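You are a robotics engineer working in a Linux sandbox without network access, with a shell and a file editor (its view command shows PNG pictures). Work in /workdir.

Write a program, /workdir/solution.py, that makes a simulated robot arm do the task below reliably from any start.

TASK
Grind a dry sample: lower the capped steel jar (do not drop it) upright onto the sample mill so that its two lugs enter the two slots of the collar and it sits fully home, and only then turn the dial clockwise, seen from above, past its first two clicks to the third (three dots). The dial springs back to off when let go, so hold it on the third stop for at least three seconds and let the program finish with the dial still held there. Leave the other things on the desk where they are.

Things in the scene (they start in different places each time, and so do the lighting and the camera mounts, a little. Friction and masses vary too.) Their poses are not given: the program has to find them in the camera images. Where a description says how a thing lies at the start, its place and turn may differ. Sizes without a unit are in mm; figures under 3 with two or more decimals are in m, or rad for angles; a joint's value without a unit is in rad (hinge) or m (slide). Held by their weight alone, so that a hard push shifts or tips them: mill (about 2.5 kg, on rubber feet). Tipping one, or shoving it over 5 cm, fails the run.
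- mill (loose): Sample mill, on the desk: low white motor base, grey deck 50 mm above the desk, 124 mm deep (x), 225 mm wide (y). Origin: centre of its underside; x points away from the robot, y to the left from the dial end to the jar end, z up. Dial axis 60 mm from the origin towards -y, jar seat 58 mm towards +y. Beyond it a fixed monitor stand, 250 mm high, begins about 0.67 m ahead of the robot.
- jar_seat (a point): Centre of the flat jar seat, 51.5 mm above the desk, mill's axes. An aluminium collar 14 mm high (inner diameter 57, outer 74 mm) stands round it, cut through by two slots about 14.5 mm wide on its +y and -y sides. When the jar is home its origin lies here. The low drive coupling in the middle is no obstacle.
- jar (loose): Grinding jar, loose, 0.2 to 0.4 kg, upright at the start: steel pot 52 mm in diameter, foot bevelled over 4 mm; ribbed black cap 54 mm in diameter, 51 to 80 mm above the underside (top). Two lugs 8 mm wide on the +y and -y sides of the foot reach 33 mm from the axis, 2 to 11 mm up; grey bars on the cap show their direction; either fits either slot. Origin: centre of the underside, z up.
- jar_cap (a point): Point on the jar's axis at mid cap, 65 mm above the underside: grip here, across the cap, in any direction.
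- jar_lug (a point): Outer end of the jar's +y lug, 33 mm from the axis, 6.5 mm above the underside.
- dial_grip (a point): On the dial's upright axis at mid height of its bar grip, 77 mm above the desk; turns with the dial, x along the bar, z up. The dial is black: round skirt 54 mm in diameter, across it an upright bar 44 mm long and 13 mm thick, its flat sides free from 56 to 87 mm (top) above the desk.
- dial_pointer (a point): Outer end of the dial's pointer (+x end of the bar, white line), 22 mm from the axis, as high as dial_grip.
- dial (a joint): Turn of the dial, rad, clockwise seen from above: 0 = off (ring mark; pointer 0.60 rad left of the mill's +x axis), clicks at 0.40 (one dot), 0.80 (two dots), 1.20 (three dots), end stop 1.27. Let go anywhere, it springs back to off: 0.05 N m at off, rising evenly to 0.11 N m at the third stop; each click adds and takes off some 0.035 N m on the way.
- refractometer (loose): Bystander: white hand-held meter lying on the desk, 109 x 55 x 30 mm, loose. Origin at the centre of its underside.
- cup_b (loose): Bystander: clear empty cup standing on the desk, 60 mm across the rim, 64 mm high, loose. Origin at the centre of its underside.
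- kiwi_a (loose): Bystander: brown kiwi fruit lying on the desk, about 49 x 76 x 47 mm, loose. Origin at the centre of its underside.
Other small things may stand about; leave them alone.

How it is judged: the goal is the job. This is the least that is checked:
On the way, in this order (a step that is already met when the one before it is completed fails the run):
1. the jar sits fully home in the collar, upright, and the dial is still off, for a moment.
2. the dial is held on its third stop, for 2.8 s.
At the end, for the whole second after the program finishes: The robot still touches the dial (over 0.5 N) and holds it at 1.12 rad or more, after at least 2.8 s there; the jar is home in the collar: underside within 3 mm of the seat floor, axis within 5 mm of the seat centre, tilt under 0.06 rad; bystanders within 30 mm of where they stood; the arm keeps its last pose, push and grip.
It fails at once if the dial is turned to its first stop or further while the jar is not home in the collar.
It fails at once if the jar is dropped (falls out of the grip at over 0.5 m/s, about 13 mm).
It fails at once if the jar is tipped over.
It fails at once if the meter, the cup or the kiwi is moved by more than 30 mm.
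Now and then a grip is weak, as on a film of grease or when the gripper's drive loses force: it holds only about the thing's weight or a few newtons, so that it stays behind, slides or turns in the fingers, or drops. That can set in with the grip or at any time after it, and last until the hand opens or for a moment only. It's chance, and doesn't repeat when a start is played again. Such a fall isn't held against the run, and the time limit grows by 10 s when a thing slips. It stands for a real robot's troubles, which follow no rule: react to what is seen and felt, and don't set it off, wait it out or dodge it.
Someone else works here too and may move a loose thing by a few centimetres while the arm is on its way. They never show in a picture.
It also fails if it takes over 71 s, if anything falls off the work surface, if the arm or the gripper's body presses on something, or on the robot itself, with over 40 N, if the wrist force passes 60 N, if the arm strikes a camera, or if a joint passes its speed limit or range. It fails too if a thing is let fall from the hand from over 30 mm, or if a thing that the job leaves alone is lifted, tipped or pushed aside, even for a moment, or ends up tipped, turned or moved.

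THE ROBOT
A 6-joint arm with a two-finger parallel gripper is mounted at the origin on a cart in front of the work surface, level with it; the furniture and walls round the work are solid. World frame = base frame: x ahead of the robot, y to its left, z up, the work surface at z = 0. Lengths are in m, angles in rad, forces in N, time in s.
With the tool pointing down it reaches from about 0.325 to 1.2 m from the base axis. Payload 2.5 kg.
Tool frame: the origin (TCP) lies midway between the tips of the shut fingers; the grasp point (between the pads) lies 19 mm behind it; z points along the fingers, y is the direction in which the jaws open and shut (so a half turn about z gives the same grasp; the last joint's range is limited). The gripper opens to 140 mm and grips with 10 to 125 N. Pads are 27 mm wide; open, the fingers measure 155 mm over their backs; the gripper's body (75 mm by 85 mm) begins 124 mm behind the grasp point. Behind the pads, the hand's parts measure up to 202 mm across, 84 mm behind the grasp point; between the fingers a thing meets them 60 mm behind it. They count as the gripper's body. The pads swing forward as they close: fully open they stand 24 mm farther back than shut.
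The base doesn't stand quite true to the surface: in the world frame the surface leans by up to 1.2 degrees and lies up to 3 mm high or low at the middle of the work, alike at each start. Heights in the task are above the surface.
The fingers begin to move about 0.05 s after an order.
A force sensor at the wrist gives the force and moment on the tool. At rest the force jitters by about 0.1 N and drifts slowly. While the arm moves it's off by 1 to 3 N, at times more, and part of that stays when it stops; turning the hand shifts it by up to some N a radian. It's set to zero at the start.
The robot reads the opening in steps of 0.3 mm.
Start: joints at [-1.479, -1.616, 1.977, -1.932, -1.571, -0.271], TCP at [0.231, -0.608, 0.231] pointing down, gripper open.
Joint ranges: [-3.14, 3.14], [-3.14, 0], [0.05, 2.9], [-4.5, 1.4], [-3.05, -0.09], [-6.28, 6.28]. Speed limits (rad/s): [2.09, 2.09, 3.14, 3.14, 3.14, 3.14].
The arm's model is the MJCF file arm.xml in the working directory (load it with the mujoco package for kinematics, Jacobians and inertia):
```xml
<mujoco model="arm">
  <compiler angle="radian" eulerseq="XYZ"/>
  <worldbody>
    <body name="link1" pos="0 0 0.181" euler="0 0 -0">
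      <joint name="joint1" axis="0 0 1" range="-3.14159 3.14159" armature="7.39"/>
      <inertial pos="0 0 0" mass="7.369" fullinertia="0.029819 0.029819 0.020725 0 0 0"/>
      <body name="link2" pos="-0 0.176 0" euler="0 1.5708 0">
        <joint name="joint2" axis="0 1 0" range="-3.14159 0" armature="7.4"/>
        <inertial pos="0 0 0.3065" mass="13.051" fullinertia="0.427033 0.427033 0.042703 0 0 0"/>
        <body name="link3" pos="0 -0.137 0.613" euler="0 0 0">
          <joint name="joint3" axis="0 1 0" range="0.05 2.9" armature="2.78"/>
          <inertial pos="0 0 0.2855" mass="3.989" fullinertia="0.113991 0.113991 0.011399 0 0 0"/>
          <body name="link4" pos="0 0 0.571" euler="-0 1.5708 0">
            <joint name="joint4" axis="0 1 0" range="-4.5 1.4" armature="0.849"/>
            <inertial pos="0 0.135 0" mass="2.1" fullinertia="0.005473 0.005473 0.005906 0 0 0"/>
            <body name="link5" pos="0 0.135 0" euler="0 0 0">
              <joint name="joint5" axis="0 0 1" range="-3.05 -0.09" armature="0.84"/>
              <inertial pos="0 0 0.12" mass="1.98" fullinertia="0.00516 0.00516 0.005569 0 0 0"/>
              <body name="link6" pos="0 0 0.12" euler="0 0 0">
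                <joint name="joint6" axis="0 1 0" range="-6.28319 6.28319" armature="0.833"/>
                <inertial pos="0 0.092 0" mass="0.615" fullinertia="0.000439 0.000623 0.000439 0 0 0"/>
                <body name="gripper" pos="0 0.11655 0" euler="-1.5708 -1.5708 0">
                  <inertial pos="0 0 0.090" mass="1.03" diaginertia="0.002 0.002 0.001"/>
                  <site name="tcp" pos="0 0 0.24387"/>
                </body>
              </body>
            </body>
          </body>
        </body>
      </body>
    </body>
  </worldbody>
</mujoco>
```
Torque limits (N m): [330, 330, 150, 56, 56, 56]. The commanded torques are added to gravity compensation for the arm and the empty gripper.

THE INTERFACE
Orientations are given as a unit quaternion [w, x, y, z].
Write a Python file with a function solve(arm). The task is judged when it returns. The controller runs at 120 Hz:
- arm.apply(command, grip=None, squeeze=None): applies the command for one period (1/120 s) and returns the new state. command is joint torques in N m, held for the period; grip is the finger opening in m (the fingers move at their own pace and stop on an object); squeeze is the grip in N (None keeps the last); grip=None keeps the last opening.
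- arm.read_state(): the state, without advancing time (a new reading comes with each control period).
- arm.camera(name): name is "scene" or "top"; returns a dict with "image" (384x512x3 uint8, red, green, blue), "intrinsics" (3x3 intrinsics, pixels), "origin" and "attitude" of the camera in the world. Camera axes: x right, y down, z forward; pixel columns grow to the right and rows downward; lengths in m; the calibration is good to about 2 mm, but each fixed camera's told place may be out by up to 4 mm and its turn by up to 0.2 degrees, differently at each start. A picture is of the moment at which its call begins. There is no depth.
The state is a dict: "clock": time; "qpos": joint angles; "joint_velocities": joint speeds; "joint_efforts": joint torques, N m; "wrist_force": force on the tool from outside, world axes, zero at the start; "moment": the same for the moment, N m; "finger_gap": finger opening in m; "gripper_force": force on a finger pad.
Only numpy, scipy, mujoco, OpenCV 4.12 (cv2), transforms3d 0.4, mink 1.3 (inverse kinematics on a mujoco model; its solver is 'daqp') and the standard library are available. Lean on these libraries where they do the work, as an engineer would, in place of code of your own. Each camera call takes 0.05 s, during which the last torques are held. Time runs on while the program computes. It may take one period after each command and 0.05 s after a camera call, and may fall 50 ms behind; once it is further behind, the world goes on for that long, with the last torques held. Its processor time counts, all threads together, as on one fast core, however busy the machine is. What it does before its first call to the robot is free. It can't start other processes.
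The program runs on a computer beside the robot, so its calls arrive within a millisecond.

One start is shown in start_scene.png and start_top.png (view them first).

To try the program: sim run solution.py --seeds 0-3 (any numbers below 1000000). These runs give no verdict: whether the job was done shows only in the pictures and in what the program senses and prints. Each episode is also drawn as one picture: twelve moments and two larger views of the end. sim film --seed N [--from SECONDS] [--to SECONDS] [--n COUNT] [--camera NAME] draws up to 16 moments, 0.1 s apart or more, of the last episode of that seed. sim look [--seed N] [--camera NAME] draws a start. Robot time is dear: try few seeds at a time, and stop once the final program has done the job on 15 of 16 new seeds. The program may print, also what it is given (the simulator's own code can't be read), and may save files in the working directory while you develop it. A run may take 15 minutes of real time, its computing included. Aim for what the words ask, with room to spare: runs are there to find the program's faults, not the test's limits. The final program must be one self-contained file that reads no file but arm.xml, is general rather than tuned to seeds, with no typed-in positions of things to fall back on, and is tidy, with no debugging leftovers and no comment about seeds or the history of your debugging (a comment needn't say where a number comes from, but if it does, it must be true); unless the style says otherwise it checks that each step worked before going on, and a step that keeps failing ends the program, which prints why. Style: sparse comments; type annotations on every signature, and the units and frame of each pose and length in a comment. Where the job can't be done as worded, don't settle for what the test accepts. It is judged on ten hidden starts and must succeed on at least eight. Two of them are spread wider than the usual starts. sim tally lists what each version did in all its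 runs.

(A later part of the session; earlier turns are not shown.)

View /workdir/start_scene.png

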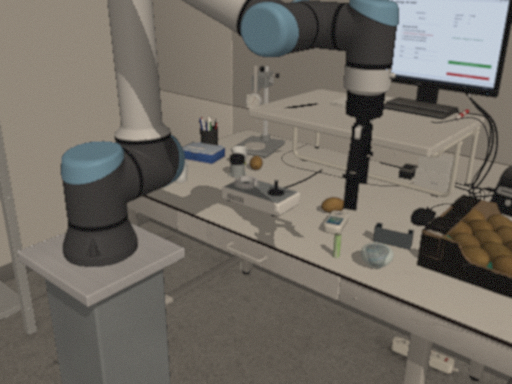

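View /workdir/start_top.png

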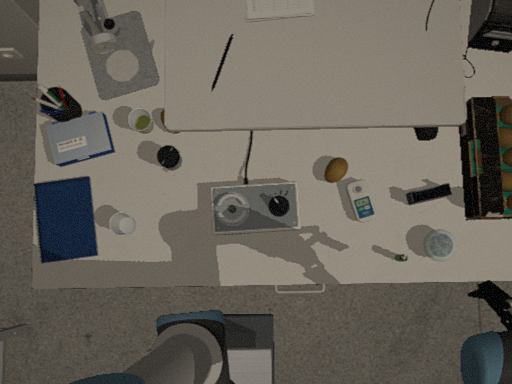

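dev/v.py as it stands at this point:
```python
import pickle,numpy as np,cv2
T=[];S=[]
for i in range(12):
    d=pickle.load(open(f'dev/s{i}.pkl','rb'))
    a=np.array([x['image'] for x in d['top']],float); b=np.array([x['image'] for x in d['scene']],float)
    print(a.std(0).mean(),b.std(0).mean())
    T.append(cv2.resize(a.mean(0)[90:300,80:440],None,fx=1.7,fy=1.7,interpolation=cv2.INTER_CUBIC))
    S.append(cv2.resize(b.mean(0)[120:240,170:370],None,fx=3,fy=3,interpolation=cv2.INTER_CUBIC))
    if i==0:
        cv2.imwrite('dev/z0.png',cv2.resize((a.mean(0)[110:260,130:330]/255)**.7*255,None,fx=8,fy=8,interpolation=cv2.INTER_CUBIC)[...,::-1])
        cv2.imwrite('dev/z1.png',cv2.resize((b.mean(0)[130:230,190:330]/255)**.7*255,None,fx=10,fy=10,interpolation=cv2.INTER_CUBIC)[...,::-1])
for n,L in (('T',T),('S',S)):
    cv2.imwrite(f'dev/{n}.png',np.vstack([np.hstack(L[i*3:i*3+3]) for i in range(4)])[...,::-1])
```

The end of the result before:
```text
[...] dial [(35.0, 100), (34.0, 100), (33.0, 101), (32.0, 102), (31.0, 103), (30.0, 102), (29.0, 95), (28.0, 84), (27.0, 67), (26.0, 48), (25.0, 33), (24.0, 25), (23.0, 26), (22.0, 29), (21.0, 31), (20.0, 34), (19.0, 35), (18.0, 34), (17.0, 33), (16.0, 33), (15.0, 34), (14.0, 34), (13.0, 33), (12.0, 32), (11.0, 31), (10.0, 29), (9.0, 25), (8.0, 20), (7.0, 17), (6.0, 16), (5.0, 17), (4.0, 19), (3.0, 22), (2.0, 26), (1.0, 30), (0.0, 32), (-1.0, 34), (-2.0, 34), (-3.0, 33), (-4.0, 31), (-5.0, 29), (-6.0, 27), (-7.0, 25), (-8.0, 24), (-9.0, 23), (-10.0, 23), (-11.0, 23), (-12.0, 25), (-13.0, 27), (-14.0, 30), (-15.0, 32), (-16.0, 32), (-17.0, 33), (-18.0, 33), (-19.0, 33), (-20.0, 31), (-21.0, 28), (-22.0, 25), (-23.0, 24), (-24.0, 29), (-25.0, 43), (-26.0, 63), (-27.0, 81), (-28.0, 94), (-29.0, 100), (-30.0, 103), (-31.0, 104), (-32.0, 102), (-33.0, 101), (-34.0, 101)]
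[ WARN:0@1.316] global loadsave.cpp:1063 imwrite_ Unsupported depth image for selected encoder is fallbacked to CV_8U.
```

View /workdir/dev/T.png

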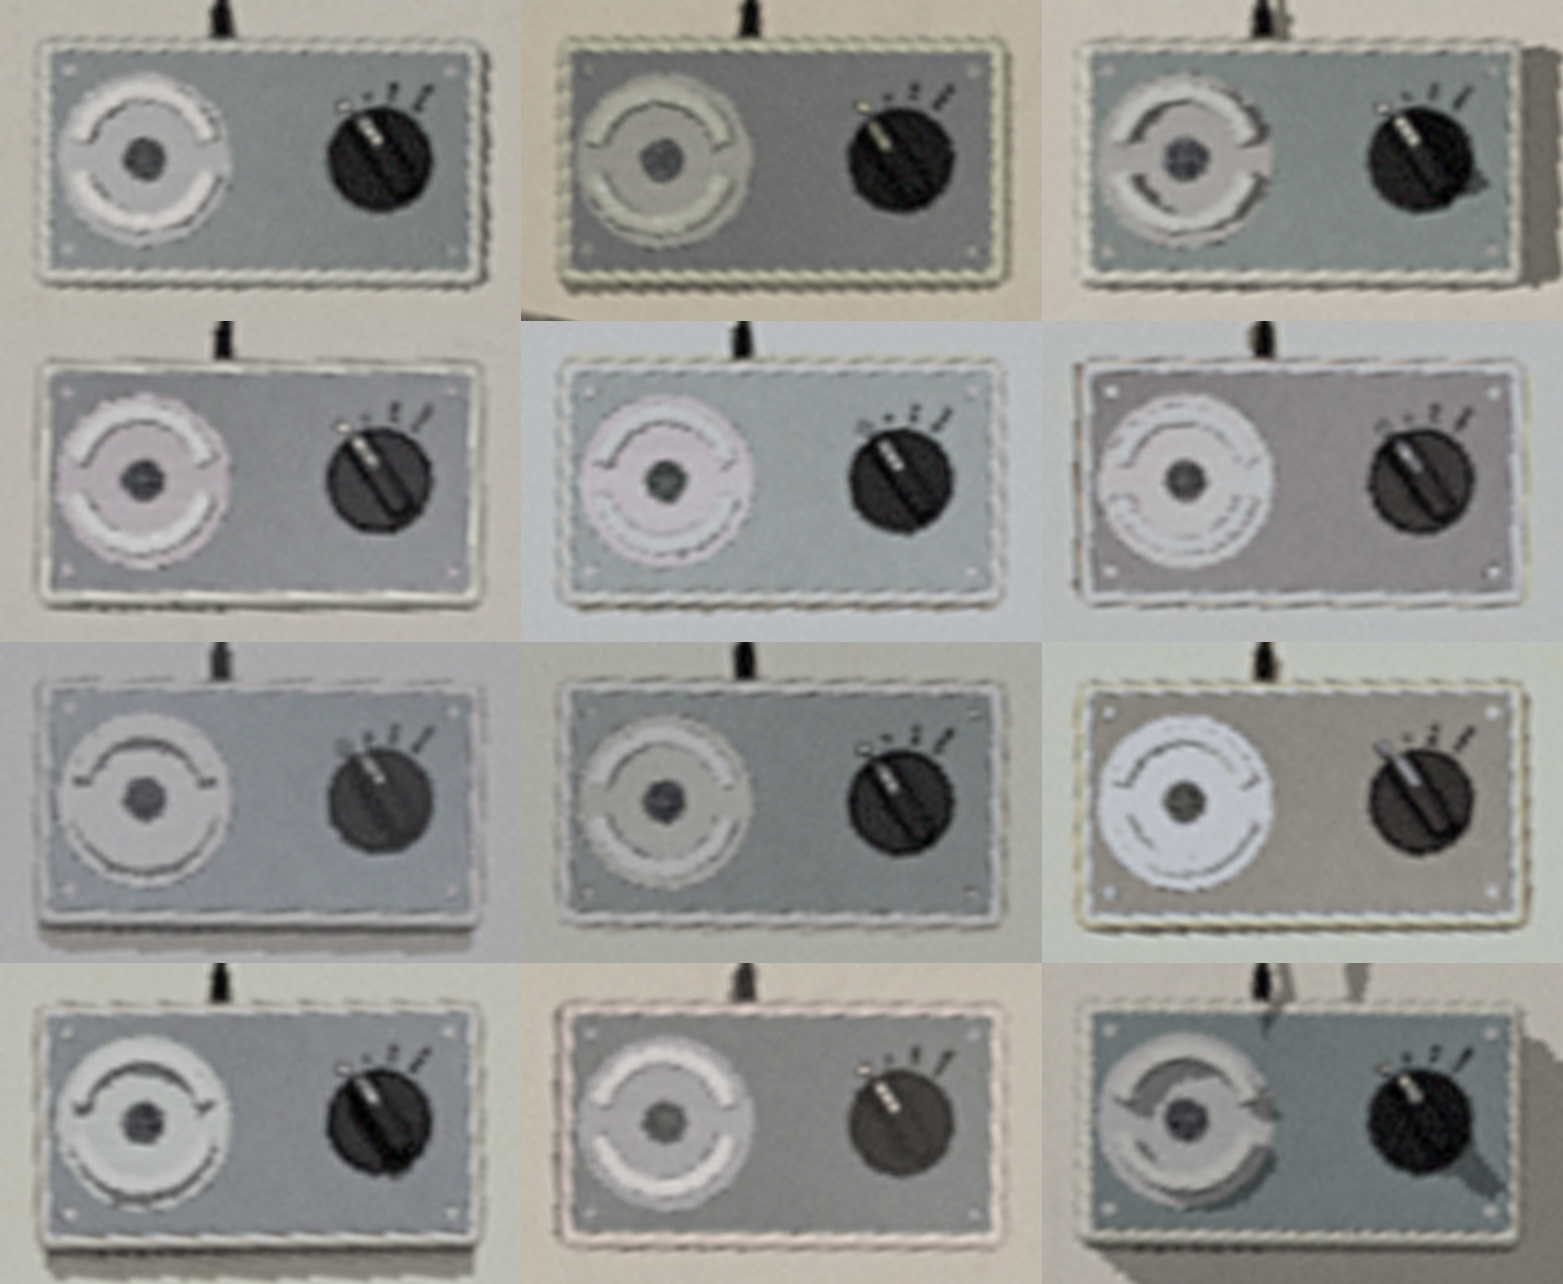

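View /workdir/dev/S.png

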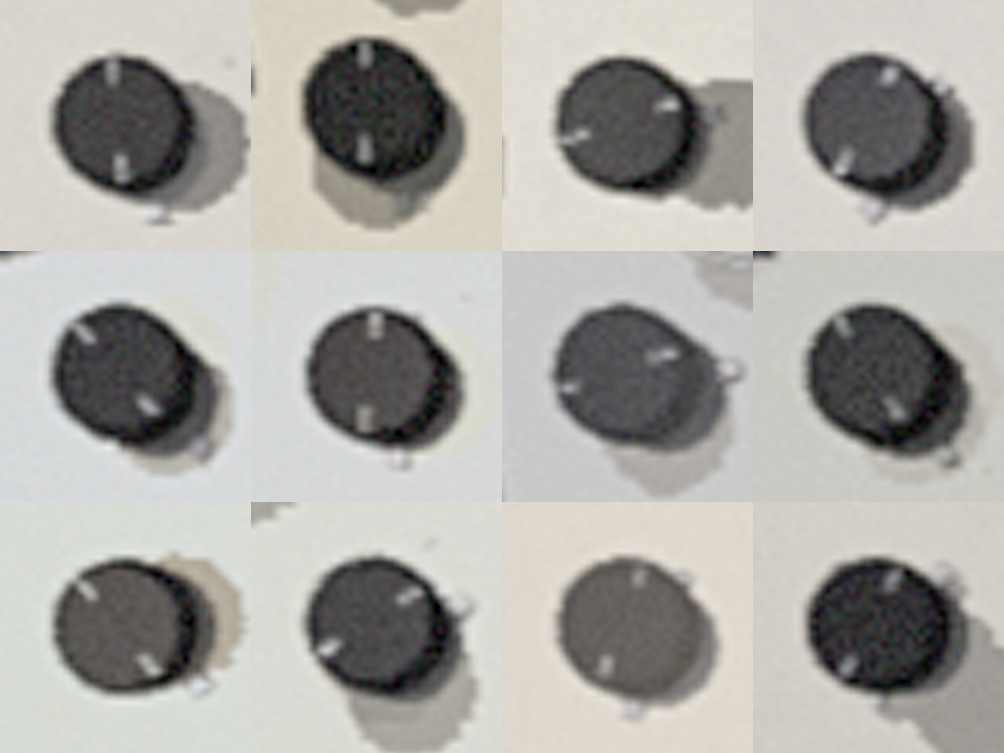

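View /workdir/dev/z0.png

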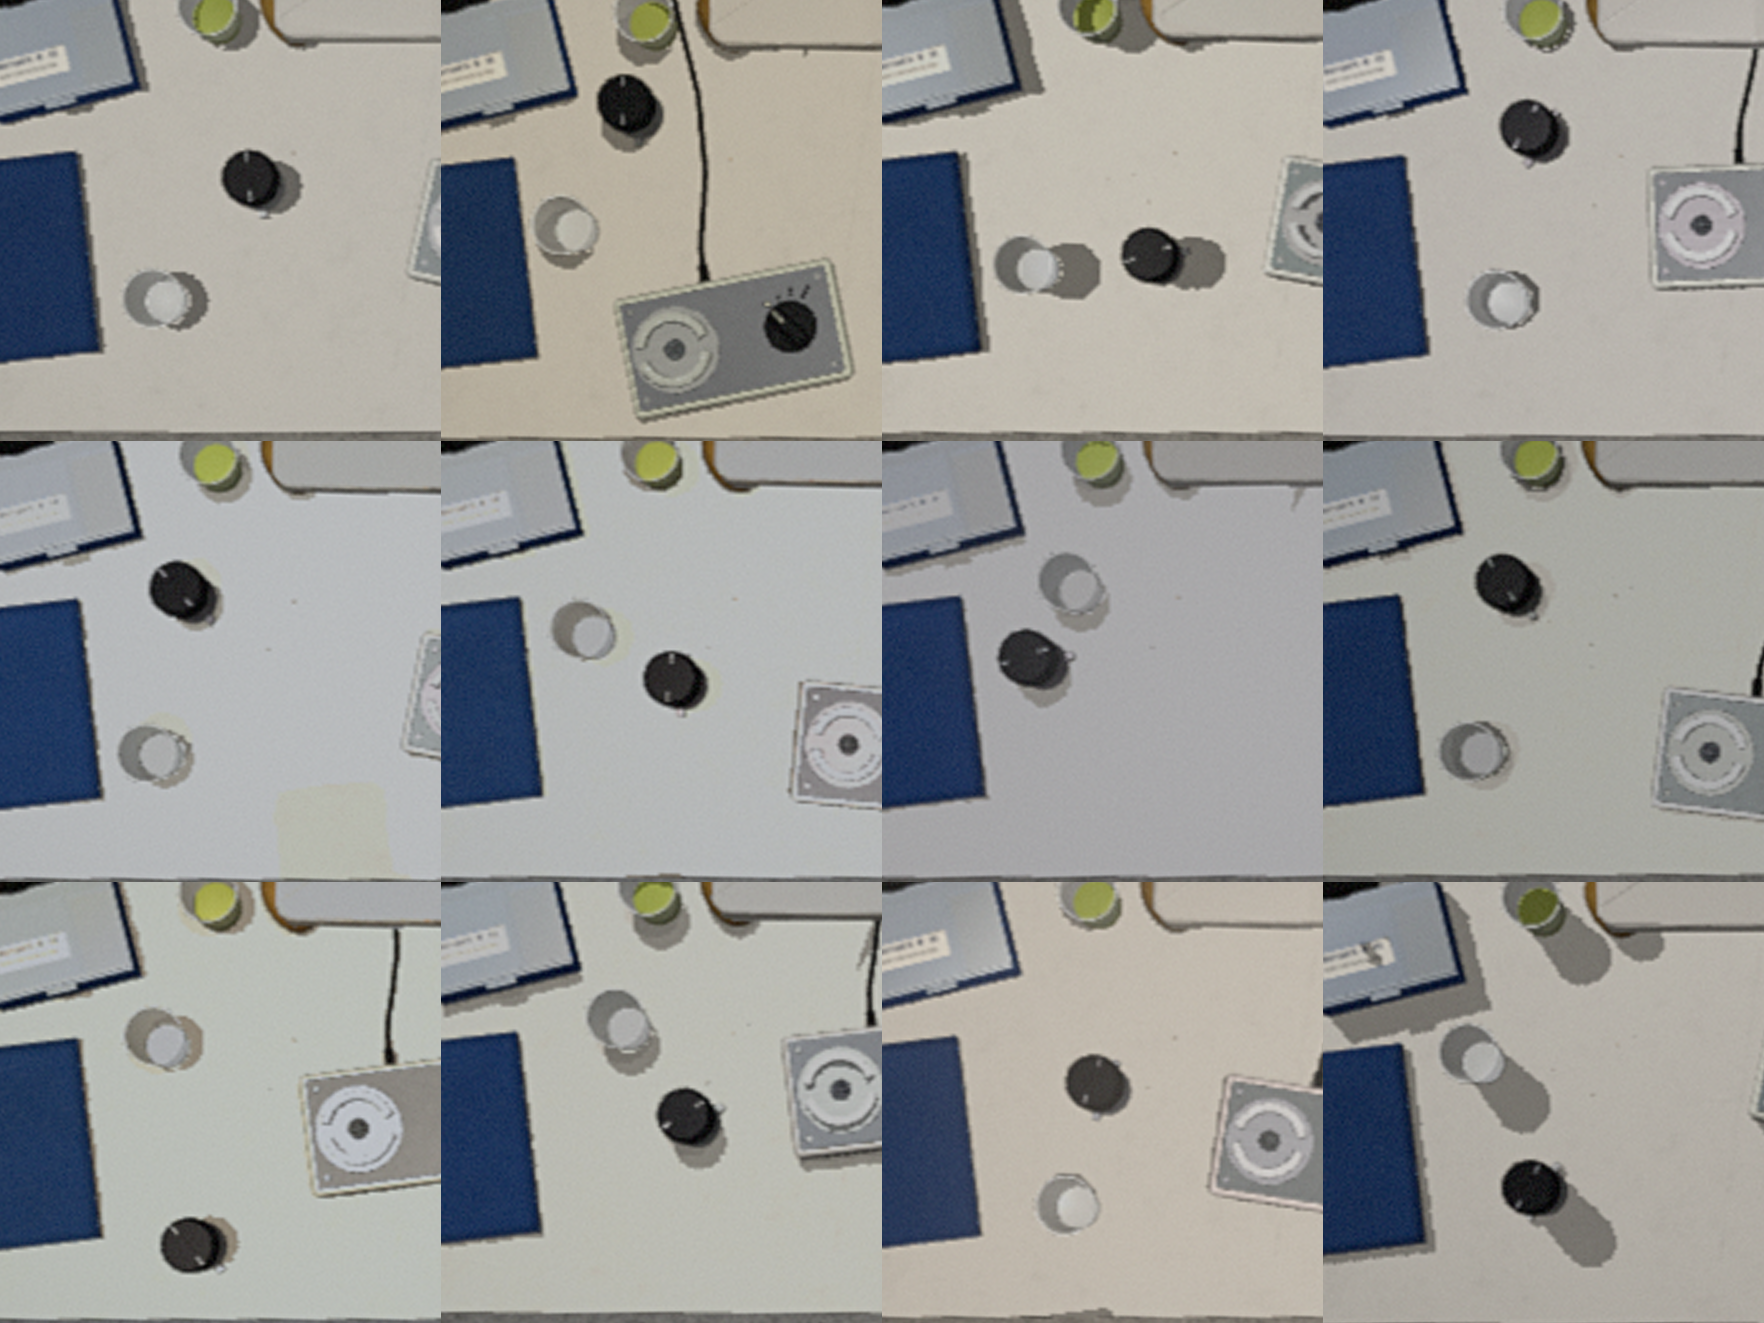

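```bash
cd /workdir; cat > solution.py <<'E'
"""Seat the grinding jar in the sample mill, then hold the mill's dial on its third stop.

Units are m, rad, s and N. The world frame is the robot's base frame.
A "pose" is the TCP's [x, y, z, yaw] in the world frame, tool pointing down.
A "place" is a thing's origin [x, y, z, yaw] in the world frame, thing upright.
"""
from dataclasses import dataclass
from typing import Any, Callable, Optional

import cv2
import mujoco
import numpy as np
from scipy.linalg import eigh
from scipy.optimize import minimize
from transforms3d.quaternions import quat2mat

Array = np.ndarray
Guard = Optional[Callable[[], bool]]

DT = 1 / 120  # s

# Mill frame, m.
SEAT = np.array([0.0, 0.058, 0.0515])
DIAL_TOP = np.array([0.0, -0.060, 0.087])
MILL_HALF = np.array([0.062, 0.1125])
COLLAR_HEIGHT = 0.014
BAR_THICKNESS = 0.013
# Mill frame, rad: pointer's yaw at off, and the clockwise turn to the third stop.
DIAL_OFF, DIAL_THIRD = 0.60, 1.20

# Jar frame, m: cap top, cap diameter, TCP height for a grip at mid cap.
CAP_TOP, CAP_WIDTH, GRIP_HEIGHT = 0.080, 0.054, 0.044

# Finger openings along tool y, m.
JAR_OPENING, DIAL_OPENING = 0.078, 0.040
JAR_SQUEEZE, DIAL_SQUEEZE = 60.0, 50.0  # N

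# World frame, m: front of the monitor stand, farthest TCP x at which the hand
# clears it at any yaw, TCP height for travel, and the area searched for things.
STAND_X = 0.67
LANE_X = STAND_X - 0.115
TRAVEL_Z = 0.145
SEARCH_LOW, SEARCH_HIGH = np.array([0.30, -0.60]), np.array([0.74, 0.44])

# Stiffness at the TCP, world axes: N/m along x, y, z, then N m/rad about them.
STIFF = np.array([5000.0, 5000.0, 5000.0, 600.0, 600.0, 400.0])
YIELDING = np.array([500.0, 500.0, 5000.0, 600.0, 600.0, 400.0])
RESTING = np.array([900.0, 900.0, 150.0, 600.0, 600.0, 400.0])
JOINT_DRAG = np.array([4.4, 4.1, 1.65, 0.57, 0.55, 0.52])  # N m s/rad


class StepFailed(Exception):
    """A step did not work; the message says why."""


def rot_z(yaw: float) -> Array:
    c, s = np.cos(yaw), np.sin(yaw)
    return np.array([[c, -s, 0.0], [s, c, 0.0], [0.0, 0.0, 1.0]])


def to_world(place: Array, points: Array) -> Array:
    # points: m, in the frame of the thing at place.
    return points @ rot_z(place[3]).T + place[:3]


def half_turn(angle: float) -> float:
    # The equivalent angle, rad, for a thing that looks the same after half a turn.
    return (angle + np.pi / 2) % np.pi - np.pi / 2


def mill_distance(mill: Array, points: Array) -> Array:
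    # Level distance, m, from world points to the mill's footprint; negative inside.
    local = (points - mill[:3]) @ rot_z(mill[3])
    return (np.abs(local[..., :2]) - MILL_HALF).max(axis=-1)


# An outline is a (2, n, 3) array of points, m, in a thing's frame: [0] lies just on
# the bright side of its edges and [1] just on the dark side.
EDGE_STEP = 0.0015  # m, across an edge


def arc(centre: Array, radius: float, dark_inside: bool,
        facing: float = 0.0, span: float = 2 * np.pi) -> Array:
    # centre, radius: m; facing, span: rad; all in the thing's frame.
    count = max(12, int(radius * span / 0.004))
    angles = facing + span * ((np.arange(count) + 0.5) / count - 0.5)
    rays = np.c_[np.cos(angles), np.sin(angles), np.zeros(count)]
    step = EDGE_STEP if dark_inside else -EDGE_STEP
    return np.array([centre + (radius + step) * rays, centre + (radius - step) * rays])


def mill_outline() -> Array:
    # Mill frame, m: dial skirt, drive coupling, seat plate and the grey deck's border.
    parts = [arc(np.r_[DIAL_TOP[:2], 0.055], 0.0265, True),
             arc(SEAT, 0.0105, True), arc(SEAT, 0.043, False)]
    corners = np.array([[1, -1, 1], [1, 1, 1], [-1, 1, 1], [-1, -1, 1]]) * [0.0552, 0.1052, 0.05]
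    for start, end in zip(corners, np.roll(corners, -1, axis=0)):
        length = np.linalg.norm(end - start)
        outward = np.cross(end - start, [0, 0, EDGE_STEP]) / length
        points = np.linspace(start, end, int(length / 0.004))[1:-1]
        parts.append(np.array([points + outward, points - outward]))
    return np.concatenate(parts, axis=1)


WHOLE_MILL = mill_outline()
DIAL_END = WHOLE_MILL[:, WHOLE_MILL[0, :, 1] < -0.01]


@dataclass
class View:
    image: Array
    projection: Array  # world direction to homogeneous pixel
    origin: Array  # camera centre, m, world frame

    def __post_init__(self) -> None:
        self.grey = cv2.cvtColor(self.image, cv2.COLOR_RGB2GRAY)

    def sample(self, points: Array, colour: bool = False) -> Array:
        # points: (rows, columns, 3), m, world frame.
        pixels = (points - self.origin) @ self.projection.T
        pixels = (pixels[..., :2] / pixels[..., 2:]).astype(np.float32)
        return cv2.remap(self.image if colour else self.grey, pixels, None,
                         cv2.INTER_CUBIC, borderMode=cv2.BORDER_REPLICATE)

    def slide(self, point: Array, height: float) -> Array:
        # The point at another height on the same line of sight; m, world frame.
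        ray = point - self.origin
        return self.origin + ray * (height - self.origin[2]) / ray[2]

    def bearing(self, point: Array) -> float:
        # World yaw, rad, from the camera to a world point.
        return float(np.arctan2(point[1] - self.origin[1], point[0] - self.origin[0]))

    def contrast(self, outline: Array, place: Array) -> Array:
        bright, dark = self.sample(to_world(place, outline))
        return (bright - dark) / (bright + dark + 20.0)

    def match(self, outline: Array, place: Array) -> float:
        return float(np.clip(self.contrast(outline, place) / 0.04, -1, 1).mean())

    def fit(self, outline: Array, place: Array, turn: bool) -> Array:
        axes = np.diag([0.002, 0.002, 0.0, 0.03])[[0, 1, 3] if turn else [0, 1]]  # m, rad

        def cost(step: Array) -> float:
            bright, dark = self.sample(to_world(place + step @ axes, outline))
            return -float(np.arcsinh((bright - dark) / 20.0).mean())

        simplex = np.vstack([np.zeros(len(axes)), np.eye(len(axes))])
        best = minimize(cost, simplex[0], method="Nelder-Mead",
                        options={"initial_simplex": simplex, "xatol": 0.04, "fatol": 1.0})
        return place + best.x @ axes


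def level_grid(low: Array, high: Array, height: float, pitch: float) -> Array:
    # low, high: xy corners; all lengths m, world frame.
    x, y = np.meshgrid(np.arange(low[0], high[0], pitch), np.arange(low[1], high[1], pitch),
                       indexing="ij")
    return np.stack([x, y, np.full_like(x, height)], axis=-1)


def dark_discs(view: View) -> list[Array]:
    """Centres (m, world frame) of dark spots as big as the cap or the dial, best first."""
    pitch = 0.003  # m
    grid = level_grid(SEARCH_LOW, SEARCH_HIGH, 0.06, pitch)
    radius = np.hypot(*np.mgrid[-12:13, -12:13]) * pitch
    disc, ring = radius < 0.026, (radius > 0.028) & (radius < 0.036)
    response = cv2.filter2D(np.log(view.sample(grid).clip(0) + 20.0), -1,
                            ring / ring.sum() - disc / disc.sum())
    peaks = (response == cv2.dilate(response, np.ones((13, 13)))) & (response > 0.15)
    return list(grid[peaks][np.argsort(-response[peaks])[:12]])


def find_mill(view: View, outline: Array, yaws: Array) -> Array:
    """The mill's place, trying the given world yaws (rad) about each dark disc."""
    guesses = [np.r_[(view.slide(disc, 0.055) - rot_z(yaw) @ DIAL_TOP)[:2], 0.0, yaw]
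               for disc in dark_discs(view) for yaw in yaws]
    order = np.argsort([view.match(outline, guess) for guess in guesses])
    fits = [view.fit(outline, guesses[i], True) for i in order[-3:]]
    scores = [view.match(outline, place) for place in fits]
    if max(scores, default=0.0) < 0.6:
        raise StepFailed("the mill is not to be seen")
    return fits[int(np.argmax(scores))]


def read_bars(view: View, jar: Array) -> tuple[float, float]:
    """The jar's world yaw (rad) and the contrast (grey levels) of the fainter cap bar."""
    yaws = np.arange(-np.pi / 2, np.pi / 2, 0.01)
    across = np.c_[np.cos(yaws), np.sin(yaws), 0 * yaws][:, None]
    along = np.c_[-np.sin(yaws), np.cos(yaws), 0 * yaws][:, None]
    top = jar[:3] + [0, 0, CAP_TOP]
    radii = np.linspace(0.016, 0.022, 5)[None, :, None]  # m from the jar's axis
    ridges = []
    for side in (1, -1):
        line = top + side * radii * along
        flanks = np.maximum(view.sample(line + 0.005 * across), view.sample(line - 0.005 * across))
        ridges.append((view.sample(line) - flanks).mean(axis=1))
    fainter = np.minimum(*ridges)
    peak = yaws[np.argmax(fainter)]
    offsets = half_turn(yaws - peak)
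    weights = [np.clip(ridge, 1e-3, None) ** 2 * (np.abs(offsets) < 0.3) for ridge in ridges]
    yaw = peak + np.mean([np.average(offsets, weights=w) for w in weights])
    return float(yaw), float(fainter.max())


def find_jar(view: View, mill: Array) -> Array:
    """The place of the upright jar, on the desk or on the mill."""
    dial = to_world(mill, DIAL_TOP)
    best, best_score = None, 0.65
    for disc in dark_discs(view):
        if np.linalg.norm((disc - dial)[:2]) < 0.03:
            continue
        base = SEAT[2] + COLLAR_HEIGHT / 2
        if mill_distance(mill, view.slide(disc, base + 0.065)) > 0:
            base = 0.0
        # The cap shows its top edge on the far side and its lower edge on the near side.
        away = view.bearing(disc)
        outline = np.concatenate([arc(np.r_[0, 0, 0.078], 0.0265, True, away, np.pi),
                                  arc(np.r_[0, 0, 0.051], 0.0265, True, away + np.pi, np.pi)], 1)
        jar = view.fit(outline, np.r_[view.slide(disc, base + 0.062)[:2], base, 0.0], False)
        score = view.match(outline, jar)
        jar[3], bars = read_bars(view, jar)
        if bars > 5.0 and score > best_score:
            best, best_score = jar, score
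    if best is None:
        raise StepFailed("no upright jar is to be seen")
    return best


def find_cups(view: View, jar: Array) -> Array:
    """Possible centres (m, world frame) of a clear cup next to the jar."""
    away = view.bearing(jar)
    outline = np.concatenate([arc(np.r_[0, 0, 0.064], 0.0295, True, away, 3.6),
                              arc(np.r_[0, 0, 0.003], 0.0205, False, away, 3.0)], axis=1)
    spots = level_grid(jar[:2] - 0.11, jar[:2] + 0.11, 0.0, 0.003).reshape(-1, 1, 3)
    bright, dark = (view.sample(spots + side[::2]) for side in outline)
    score = np.clip((bright - dark) / (bright + dark + 20.0) / 0.02, -1, 1).mean(axis=1)
    apart = np.linalg.norm(spots[:, 0, :2] - jar[:2], axis=1) > 0.05
    return spots[(score > 0.75) & apart, 0]


def wrist_error(view: View, tcp: Array) -> Array:
    """Seen minus true centre of the wrist's blue cover above the TCP; m, world frame."""
    cover = tcp + [0, 0, 0.40]
    grid = level_grid(cover[:2] - 0.06, cover[:2] + 0.06, cover[2], 0.001)
    patch = view.sample(grid, colour=True)
    blue = patch[..., 2] - patch[..., 0]
    level = (np.median(blue[40:80, 40:80]) + np.median(blue[[0, -1]])) / 2
    mask = cv2.morphologyEx((blue > level).astype(np.uint8), cv2.MORPH_OPEN, np.ones((7, 7)))
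    labels = cv2.connectedComponents(mask)[1]
    points = grid[labels == labels[60, 60]]
    if not 0.040 < 0.001 * np.sqrt(len(points) / np.pi) < 0.050:
        raise StepFailed("the wrist is not to be seen from above")
    return points.mean(axis=0) - cover


def stand_overlap(x: float, yaw: float) -> float:
    # How far, m, the open hand at world x and yaw reaches into a margin before the stand.
    reach = 0.090 * abs(np.sin(yaw)) + 0.020 * abs(np.cos(yaw))
    return max(0.0, x + reach - (STAND_X - 0.015))


def choose_grip(view: View, jar: Array, mill: Array) -> float:
    """The tool's world yaw (rad) that leaves most room, both at the jar and at the seat."""
    cups = find_cups(view, jar)
    nearby = level_grid(jar[:2] - 0.12, jar[:2] + 0.12, 0.0, 0.008)
    desk = np.median(view.sample(nearby, colour=True), axis=(0, 1))
    # The ground under both open fingers: m from the jar's axis, at tool yaw 0.
    finger = level_grid(np.r_[-0.015, 0.039], np.r_[0.016, 0.056], 0.06, 0.005)
    fingers = np.concatenate([finger, finger * [1, -1, 1]])
    turn = half_turn(mill[3] - jar[3])
    yaws = np.arange(-np.pi / 2, np.pi / 2, np.pi / 36)
    costs = []
    for yaw in yaws:
        points = to_world(np.r_[jar[:3], yaw], fingers)
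        cost = 0.1 * abs(yaw + turn / 2) + 30 * stand_overlap(jar[0], yaw)
        cost += 300 * stand_overlap(to_world(mill, SEAT)[0], yaw + turn)
        if jar[2] == 0.0:
            cost += (np.abs(view.sample(points, colour=True) / desk - 1).max(axis=-1) > 0.12).mean()
            cost += 100 * max(0.0, 0.012 - mill_distance(mill, points).min())
            if len(cups):
                gaps = np.linalg.norm(points.reshape(-1, 1, 3)[..., :2] - cups[:, :2], axis=-1)
                cost += 200 * max(0.0, 0.045 - gaps.min())
        costs.append(cost)
    return float(yaws[np.argmin(costs)])


class Robot:
    """Cartesian impedance control of the down-pointing tool, and the top camera."""

    def __init__(self, arm: Any) -> None:
        self.arm = arm
        self.model = mujoco.MjModel.from_xml_path("arm.xml")
        self.model.opt.gravity[:] = 0
        self.data = mujoco.MjData(self.model)
        self.jacobian = np.zeros((6, 6))
        self.stiffness = STIFF
        self.lift = 0.0  # N, added upwards at the TCP
        self.wrench = np.zeros(6)  # smoothed; N and N m, world axes
        self.camera_error = np.zeros(3)  # m, world frame
        self.sense(arm.read_state())
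        self.target = self.pose.copy()
        self.rate = np.zeros(4)  # of the target; m/s and rad/s, world frame
        self.opening, self.squeeze = self.gap, JAR_SQUEEZE

    def sense(self, state: dict) -> None:
        self.state = state
        self.gap = state["finger_gap"]  # m, along tool y
        self.wrench += 0.3 * (np.r_[state["wrist_force"], state["moment"]] - self.wrench)
        self.data.qpos[:], self.data.qvel[:] = state["qpos"], state["joint_velocities"]
        mujoco.mj_forward(self.model, self.data)
        mujoco.mj_jacSite(self.model, self.data, self.jacobian[:3], self.jacobian[3:], 0)
        self.axes = self.data.site_xmat[0].reshape(3, 3)
        # With the tool pointing down, its yaw is the first joint less the last.
        self.pose = np.r_[self.data.site_xpos[0], state["qpos"][0] - state["qpos"][5]]

    def send(self, torque: Array) -> None:
        self.sense(self.arm.apply(torque + self.lift * self.jacobian[2], self.opening, self.squeeze))

    def step(self, target: Array) -> None:
        """Run one control period towards the target pose."""
        rate = (target - self.target) / DT
        change = np.clip((rate - self.rate) / DT, [-3, -3, -3, -12], [3, 3, 3, 12])
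        twist, acceleration = (np.r_[v[:3], 0, 0, v[3]] for v in (rate, change))
        wanted = rot_z(self.target[3]) * [1, -1, -1]
        error = np.r_[(self.target - self.pose)[:3], cv2.Rodrigues(wanted @ self.axes.T)[0].ravel()]

        weighted, drift = np.zeros((6, 6)), np.zeros((6, 6))
        mujoco.mj_solveM(self.model, self.data, weighted, self.jacobian)
        inertia = np.linalg.inv(weighted @ self.jacobian.T)
        mujoco.mj_jacDot(self.model, self.data, drift[:3], drift[3:], self.pose[:3],
                         self.model.site_bodyid[0])
        squares, modes = eigh(np.diag(self.stiffness), inertia)
        momenta = inertia @ modes
        damping = momenta * np.maximum(1.6 * np.sqrt(squares), 8.0) @ momenta.T

        speeds = self.data.qvel
        wrench = (self.stiffness * error + damping @ (twist - self.jacobian @ speeds)
                  + inertia @ (acceleration - drift @ speeds))
        self.target, self.rate = target.copy(), rate
        self.send(self.jacobian.T @ wrench + self.data.qfrc_bias + JOINT_DRAG * speeds)

    def hold(self, seconds: float) -> Array:
        """Stay put; return the mean wrench over the latter half of the time."""
        readings = []
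        for _ in range(round(seconds / DT)):
            self.step(self.target)
            readings.append(self.wrench.copy())
        return np.mean(readings[len(readings) // 2:], axis=0)

    def set_stiffness(self, stiffness: Array) -> None:
        self.stiffness, self.target, self.rate = stiffness, self.pose.copy(), np.zeros(4)

    def glide(self, goal: Array, speed: float, spin: float = 1.5, until: Guard = None) -> bool:
        """Go straight to a pose at up to speed (m/s) and spin (rad/s); True if stopped early."""
        start = self.target
        distance, angle = np.linalg.norm((goal - start)[:3]), abs(goal[3] - start[3])
        cruise = max(distance / speed, angle / spin, DT)
        ramp = max(0.12, min(speed, np.sqrt(distance)), min(spin / 4, np.sqrt(angle / 4)))
        rates = np.convolve(np.ones(round(max(cruise, ramp) / DT)), np.hanning(round(ramp / DT)))
        for share in np.cumsum(rates) / rates.sum():
            self.step(start + share * (goal - start))
            if until is not None and until():
                return True
        return False

    def move(self, goal: Array, speed: float = 0.4, until: Guard = None) -> bool:
        """Glide through what should be free space, backing off from any collision."""
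        start, rest = self.target, self.wrench[:3].copy()

        def bumped() -> bool:
            return bool(np.linalg.norm(self.wrench[:3] - rest) > 13.0)

        def stop() -> bool:
            return bumped() or (until is not None and until())

        stopped = self.glide(goal, speed, until=stop)
        if bumped():
            back = start - self.target
            self.glide(self.target + back * 0.02 / max(0.02, np.linalg.norm(back[:3])), 0.1)
            raise StepFailed("the hand met something on its way")
        return stopped

    def at_height(self, height: float) -> Array:
        # The target pose with its world z set to height, m.
        return np.r_[self.target[:2], height, self.target[3]]

    def travel(self, goal: Array, speed: float = 0.4, until: Guard = None) -> bool:
        """Move to a pose by way of the lane in front of the monitor stand."""
        corners = [np.r_[min(pose[0], LANE_X), pose[1:]] for pose in (self.target, goal)]
        for pose in (*corners, goal):
            if np.abs(pose - self.target).max() > 1e-4 and self.move(pose, speed, until):
                return True
        return False

    def touch(self, floor: float, speed: float, force: float) -> bool:
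        """Descend until pushed up by force (N), at most to world z = floor (m)."""
        rest = self.hold(0.15)[2]

        def pushed() -> bool:
            return bool(self.wrench[2] - rest > force)

        return self.glide(self.at_height(floor), speed, until=pushed)

    def fingers(self, opening: float, speed: float = 0.25) -> None:
        # opening: m along tool y, reached at speed, m/s.
        for self.opening in np.linspace(self.gap, opening, 2 + int(abs(opening - self.gap) / speed / DT)):
            self.step(self.target)
        self.hold(0.2)

    def grip(self, width: float, squeeze: float) -> bool:
        """Close gently on a thing of this width (m, along tool y); True if it is there."""
        self.squeeze = squeeze
        self.fingers(width - 0.006, 0.06)
        self.opening = 0.0
        self.hold(0.25)
        return abs(self.gap - width) < 0.003

    def look(self, frames: int = 3) -> View:
        self.hold(0.1)
        images = []
        for _ in range(frames):
            self.hold(0.04)
            self.send(np.zeros(6))  # the last torque is held through a camera call
            shot = self.arm.camera("top")
            images.append(shot["image"])
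            self.sense(self.arm.read_state())
        return View(np.mean(images, axis=0, dtype=np.float32),
                    shot["intrinsics"] @ quat2mat(shot["attitude"]).T,
                    shot["origin"] - self.camera_error)


class Job:
    """The steps of the task, each of which raises StepFailed unless it worked."""

    def __init__(self, robot: Robot) -> None:
        self.robot = robot
        self.mill: Optional[Array] = None  # place
        self.jar: Optional[Array] = None  # place
        self.lug_offset = 0.0  # tool yaw less jar yaw, rad
        self.dial_top = 0.0  # world z as felt, m

    def survey(self) -> None:
        """Find the mill and the jar, then correct the camera against the wrist below it."""
        robot = self.robot
        robot.opening = JAR_OPENING
        view = robot.look()
        if self.jar is None:
            self.mill = find_mill(view, WHOLE_MILL, np.arange(-np.pi, np.pi, 0.06))
            self.jar = find_jar(view, self.mill)
        robot.hold(0.05)
        robot.move(np.r_[view.origin[:2], TRAVEL_Z, 0.0], 0.5)
        view = robot.look(2)
        # The share of the error that is due to the camera's turn grows towards the desk.
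        robot.camera_error = 1.25 * wrist_error(view, robot.pose[:3])
        self.mill[:3] -= robot.camera_error
        self.jar[:3] -= robot.camera_error

    def track_mill(self, view: View) -> bool:
        """Update the mill's place from its dial end; True if it has moved."""
        seen = find_mill(view, DIAL_END, self.mill[3] + np.arange(-0.5, 0.51, 0.05))
        shifts = [np.linalg.norm(to_world(seen, p) - to_world(self.mill, p)) for p in (SEAT, DIAL_TOP)]
        moved = bool(max(shifts) > 0.002)
        if moved:
            self.mill = seen
        return moved

    def sight_jar(self) -> View:
        """Find the jar afresh, with the hand just far enough aside to leave it in sight."""
        robot = self.robot
        side = 1.0 if self.jar[1] > self.mill[1] - MILL_HALF[1] else -1.0
        for distance in (0.12, 0.24):  # m, along world y
            height = max(TRAVEL_Z, robot.target[2])
            robot.travel(np.r_[min(self.jar[0], LANE_X), self.jar[1] + side * distance, height, 0.0])
            view = robot.look()
            try:
                self.jar = find_jar(view, self.mill)
                return view
            except StepFailed as error:
                failure = error
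        raise failure

    def jar_lost(self) -> bool:
        return self.robot.gap < CAP_WIDTH - 0.008

    def pick_jar(self) -> None:
        robot = self.robot
        view = self.sight_jar()
        jar = self.jar
        yaw = choose_grip(view, jar, self.mill)
        robot.hold(0.05)
        robot.travel(np.r_[jar[:2], max(robot.target[2], jar[2] + CAP_TOP + 0.02), yaw])
        robot.move(robot.at_height(jar[2] + CAP_TOP + 0.005))
        if robot.touch(jar[2] + GRIP_HEIGHT, 0.04, 5.0):
            raise StepFailed("the fingers landed on something beside the jar")
        empty = robot.hold(0.15)
        robot.set_stiffness(YIELDING)
        if not robot.grip(CAP_WIDTH, JAR_SQUEEZE):
            raise StepFailed("the fingers did not close on the cap")
        robot.set_stiffness(STIFF)
        self.lug_offset = yaw - jar[3]
        robot.move(robot.at_height(TRAVEL_Z), 0.15, self.jar_lost)
        weight = (empty - robot.hold(0.15))[2]
        if self.jar_lost():
            raise StepFailed("the jar slipped out as it was lifted")
        robot.lift = float(np.clip(weight, 2.0, 4.0))

    def above_seat(self) -> Array:
        """The pose that holds the jar over the seat with its lugs in line with the slots."""
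        yaw = self.robot.target[3]
        yaw += half_turn(self.mill[3] + self.lug_offset - yaw)
        return np.r_[to_world(self.mill, SEAT)[:2], TRAVEL_Z, yaw]

    def carry_jar(self) -> None:
        robot = self.robot
        if not robot.travel(self.above_seat(), 0.22, self.jar_lost):
            for _ in range(3):
                if not self.track_mill(robot.look(2)):
                    break
                robot.move(self.above_seat(), 0.15)
        self.jar[:2] = robot.pose[:2]
        if self.jar_lost():
            raise StepFailed("the jar slipped out on the way to the mill")

    def feel_for_slots(self, home: float) -> bool:
        """Twist and circle the resting jar until it sinks; home is the TCP's world z there, m."""
        robot = self.robot
        rest = robot.hold(0.3)
        start = np.r_[self.above_seat()[:2], robot.target[2:]]

        def sunk() -> bool:
            return bool(robot.pose[2] < max(start[2] - 0.007, home + 0.004))

        def caught() -> bool:
            return sunk() or abs(robot.wrench[5] - rest[5]) > 0.3

        blocked = 0
        for twist in (0.2, -0.2):  # rad about world z
            blocked += robot.glide(start + [0, 0, 0, twist], 0.02, 0.25, caught)
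            if sunk():
                return True
            if robot.glide(start, 0.02, 0.5, sunk):
                return True
        if blocked == 2:  # the lugs were in the slots already, with the jar low in the fingers
            return True
        for t in np.arange(0.0, 4.5, DT):
            radius = 0.002 * t  # m, level, about the seat
            robot.step(start + radius * np.r_[np.cos(4.5 * t), np.sin(4.5 * t), 0, 0])
            if sunk():
                return True
        return False

    def lower_jar(self) -> bool:
        """Lower the jar into the collar; True if it feels home."""
        robot = self.robot
        home = SEAT[2] + GRIP_HEIGHT  # TCP's world z, m
        robot.stiffness = YIELDING
        robot.touch(home - 0.008, 0.022, robot.lift + 2.0)
        if robot.pose[2] < home + 0.006:
            return True
        weight, robot.lift = robot.lift, -4.0
        robot.set_stiffness(RESTING)
        found = self.feel_for_slots(home)
        if found:
            robot.set_stiffness(RESTING)
            robot.hold(0.7)
        robot.lift = weight
        robot.set_stiffness(YIELDING)
        return found

    def let_go(self) -> None:
        """Open the hand and raise it clear of a jar that stands on the mill."""
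        robot = self.robot
        robot.hold(0.1)
        robot.lift = 0.0
        robot.set_stiffness(STIFF)
        robot.fingers(JAR_OPENING, 0.1)
        robot.move(robot.at_height(SEAT[2] + COLLAR_HEIGHT + CAP_TOP + 0.012))

    def put_back(self, pose: Array) -> None:
        """Set the held jar down under the pose at which it was lifted."""
        self.robot.travel(pose, 0.22)
        self.robot.touch(GRIP_HEIGHT - 0.01, 0.035, self.robot.lift + 2.0)
        self.jar[:2] = pose[:2]

    def feel_top(self, expected: float, name: str) -> float:
        """World z (m) at which the shut fingers meet a top expected at that world z."""
        robot = self.robot
        if not robot.touch(expected - 0.012, 0.02, 3.0):
            raise StepFailed(f"the {name} is not where it should be")
        return float(robot.pose[2])

    def above_dial(self, height: float) -> Array:
        """The pose at world z = height (m) with the pads parallel to the bar at off."""
        middle = half_turn(self.mill[3] + DIAL_OFF - DIAL_THIRD / 2)
        return np.r_[to_world(self.mill, DIAL_TOP)[:2], height, middle + DIAL_THIRD / 2]

    def check_home(self) -> None:
        """Compare the felt heights of cap and dial, which no slip in the grip can falsify."""
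        robot = self.robot
        clear = robot.target[2]  # world z, m
        robot.fingers(0.0)
        cap = self.feel_top(SEAT[2] + CAP_TOP, "jar")
        robot.move(robot.at_height(clear))
        self.track_mill(robot.look(2))
        robot.move(self.above_dial(clear))
        robot.move(robot.at_height(DIAL_TOP[2] + 0.012))
        self.dial_top = self.feel_top(DIAL_TOP[2], "dial")
        robot.move(robot.at_height(self.dial_top + 0.006))
        proud = cap - self.dial_top - (SEAT[2] + CAP_TOP - DIAL_TOP[2])  # m, world z
        if abs(proud) > 0.004:
            raise StepFailed(f"the jar stands {1000 * proud:.0f} mm above home")

    def load_jar(self) -> None:
        robot = self.robot
        try:
            self.pick_jar()
            lifted = robot.target
            self.carry_jar()
            if not self.lower_jar():
                robot.set_stiffness(STIFF)
                robot.glide(robot.at_height(TRAVEL_Z), 0.1)
                self.put_back(lifted)
                raise StepFailed("the lugs did not find the slots")
            self.let_go()
            self.check_home()
        except StepFailed:
            if robot.opening == 0.0 and not self.jar_lost():
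                robot.touch(GRIP_HEIGHT - 0.01, 0.03, 6.0)
            self.let_go()
            raise

    def turn_dial(self) -> None:
        robot = self.robot

        def slipping() -> bool:
            return abs(robot.gap - closed) > 0.0012

        robot.fingers(DIAL_OPENING)
        if robot.touch(self.dial_top - 0.024, 0.04, 6.0):
            raise StepFailed("the fingers landed on the dial")
        free = robot.hold(0.15)
        robot.set_stiffness(YIELDING)
        if not robot.grip(BAR_THICKNESS, DIAL_SQUEEZE):
            raise StepFailed("the fingers did not close on the dial's bar")
        closed = robot.gap
        robot.set_stiffness(YIELDING)
        third = np.r_[robot.target[:3], self.above_dial(0.0)[3] - DIAL_THIRD - 0.01]
        robot.glide(third, 0.05, 0.8, slipping)
        for _ in range(36):
            spring = (robot.hold(0.1) - free)[5]
            if slipping():
                raise StepFailed("the dial slipped in the fingers")


def attempt(step: Callable[[], None], tries: int) -> None:
    for left in reversed(range(tries)):
        try:
            return step()
        except StepFailed as error:
            if not left:
                raise
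            print(f"Trying again: {error}.")


def solve(arm: Any) -> None:
    cv2.setNumThreads(1)
    job = Job(Robot(arm))
    try:
        attempt(job.survey, 3)
        attempt(job.load_jar, 4)
        attempt(job.turn_dial, 4)
    except StepFailed as error:
        job.robot.hold(0.3)
        print(f"Stopped: {error}.")
    else:
        print("The jar is home and the dial is held on its third stop.")
E
cat > dev/t.py <<'E'
import sys,pickle,time,glob; sys.path.insert(0,'.')
from solution import *
np.set_printoptions(precision=4,suppress=True,linewidth=200); cv2.setNumThreads(1)
def V(cs): c=cs[0]; return View(np.mean([x['image'] for x in cs],0,dtype=np.float32),c['intrinsics']@quat2mat(c['attitude']).T,c['origin'])
import solution
rb=solution.read_bars; om=View.match; last=[0]; C=[]
def m(s,o,p): last[0]=om(s,o,p); return last[0]
def r(v,j): x=rb(v,j); C.append((round(last[0],2),round(x[1],1))); return x
View.match=m; solution.read_bars=r
for i in range(12):
    v=V(pickle.load(open(f'dev/s{i}.pkl','rb'))['top'][:3]); t=[time.process_time()]; C.clear()
    M=find_mill(v,WHOLE_MILL,np.arange(-np.pi,np.pi,.06)); t.append(time.process_time())
    M2=find_mill(v,DIAL_END,M[3]+np.arange(-.48,.5,.05)); t.append(time.process_time())
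    J=find_jar(v,M); t.append(time.process_time()); g=choose_grip(v,J,M); t.append(time.process_time()); cu=find_cups(v,J)
    print(i,M,round(v.match(WHOLE_MILL,M),2),(to_world(M2,SEAT)-to_world(M,SEAT))[:2]*1e3,J,round(g,2),len(cu),cu.mean(0) if len(cu) else '',np.diff(t),'\n    ',C)
E
python dev/t.py
```

```text
0 [ 0.512  -0.1564  0.     -0.2188] 0.99 [-0.0649  0.4531] [ 0.5716  0.119   0.     -1.4821] 0.79 0  [0.0759 0.0211 0.0256 0.0164] 
     [(0.65, 0.8), (1.0, 52.3), (0.37, 7.0), (0.16, 1.2), (0.54, 2.1), (0.36, 0.5), (0.56, 1.0), (0.65, 2.0), (0.69, 3.7), (0.27, 0.9), (0.36, 0.4)]
1 [0.412  0.0814 0.     0.196 ] 0.98 [ 0.1064 -0.526 ] [0.6466 0.1844 0.     1.5686] -0.0 0  [0.077  0.0202 0.0276 0.0167] 
     [(0.67, 0.2), (1.0, 55.7), (0.56, 0.8), (0.27, 0.6), (0.27, 0.9), (0.37, -0.4), (0.41, 2.2), (0.48, -1.5), (0.37, -0.6), (0.45, -0.0), (0.5, 0.5)]
2 [ 0.5185 -0.1293  0.     -0.1815] 0.88 [0.3166 0.1158] [0.4946 0.1015 0.     0.3345] 0.87 0  [0.0743 0.0211 0.0279 0.0152] 
     [(0.7, 1.0), (1.0, 54.1), (0.58, 5.2), (0.44, 0.5), (0.45, 1.0), (0.44, 0.6), (0.48, 0.3), (0.71, -0.4), (0.52, -0.0), (0.59, -0.3), (0.46, 11.8)]
Traceback (most recent call last):
  File "/workdir/dev/t.py", line 14, in <module>
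    J=find_jar(v,M); t.append(time.process_time()); g=choose_grip(v,J,M); t.append(time.process_time()); cu=find_cups(v,J)
  File "/workdir/solution.py", line 225, in find_jar
    raise StepFailed("no upright jar is to be seen")
solution.StepFailed: no upright jar is to be seen
```

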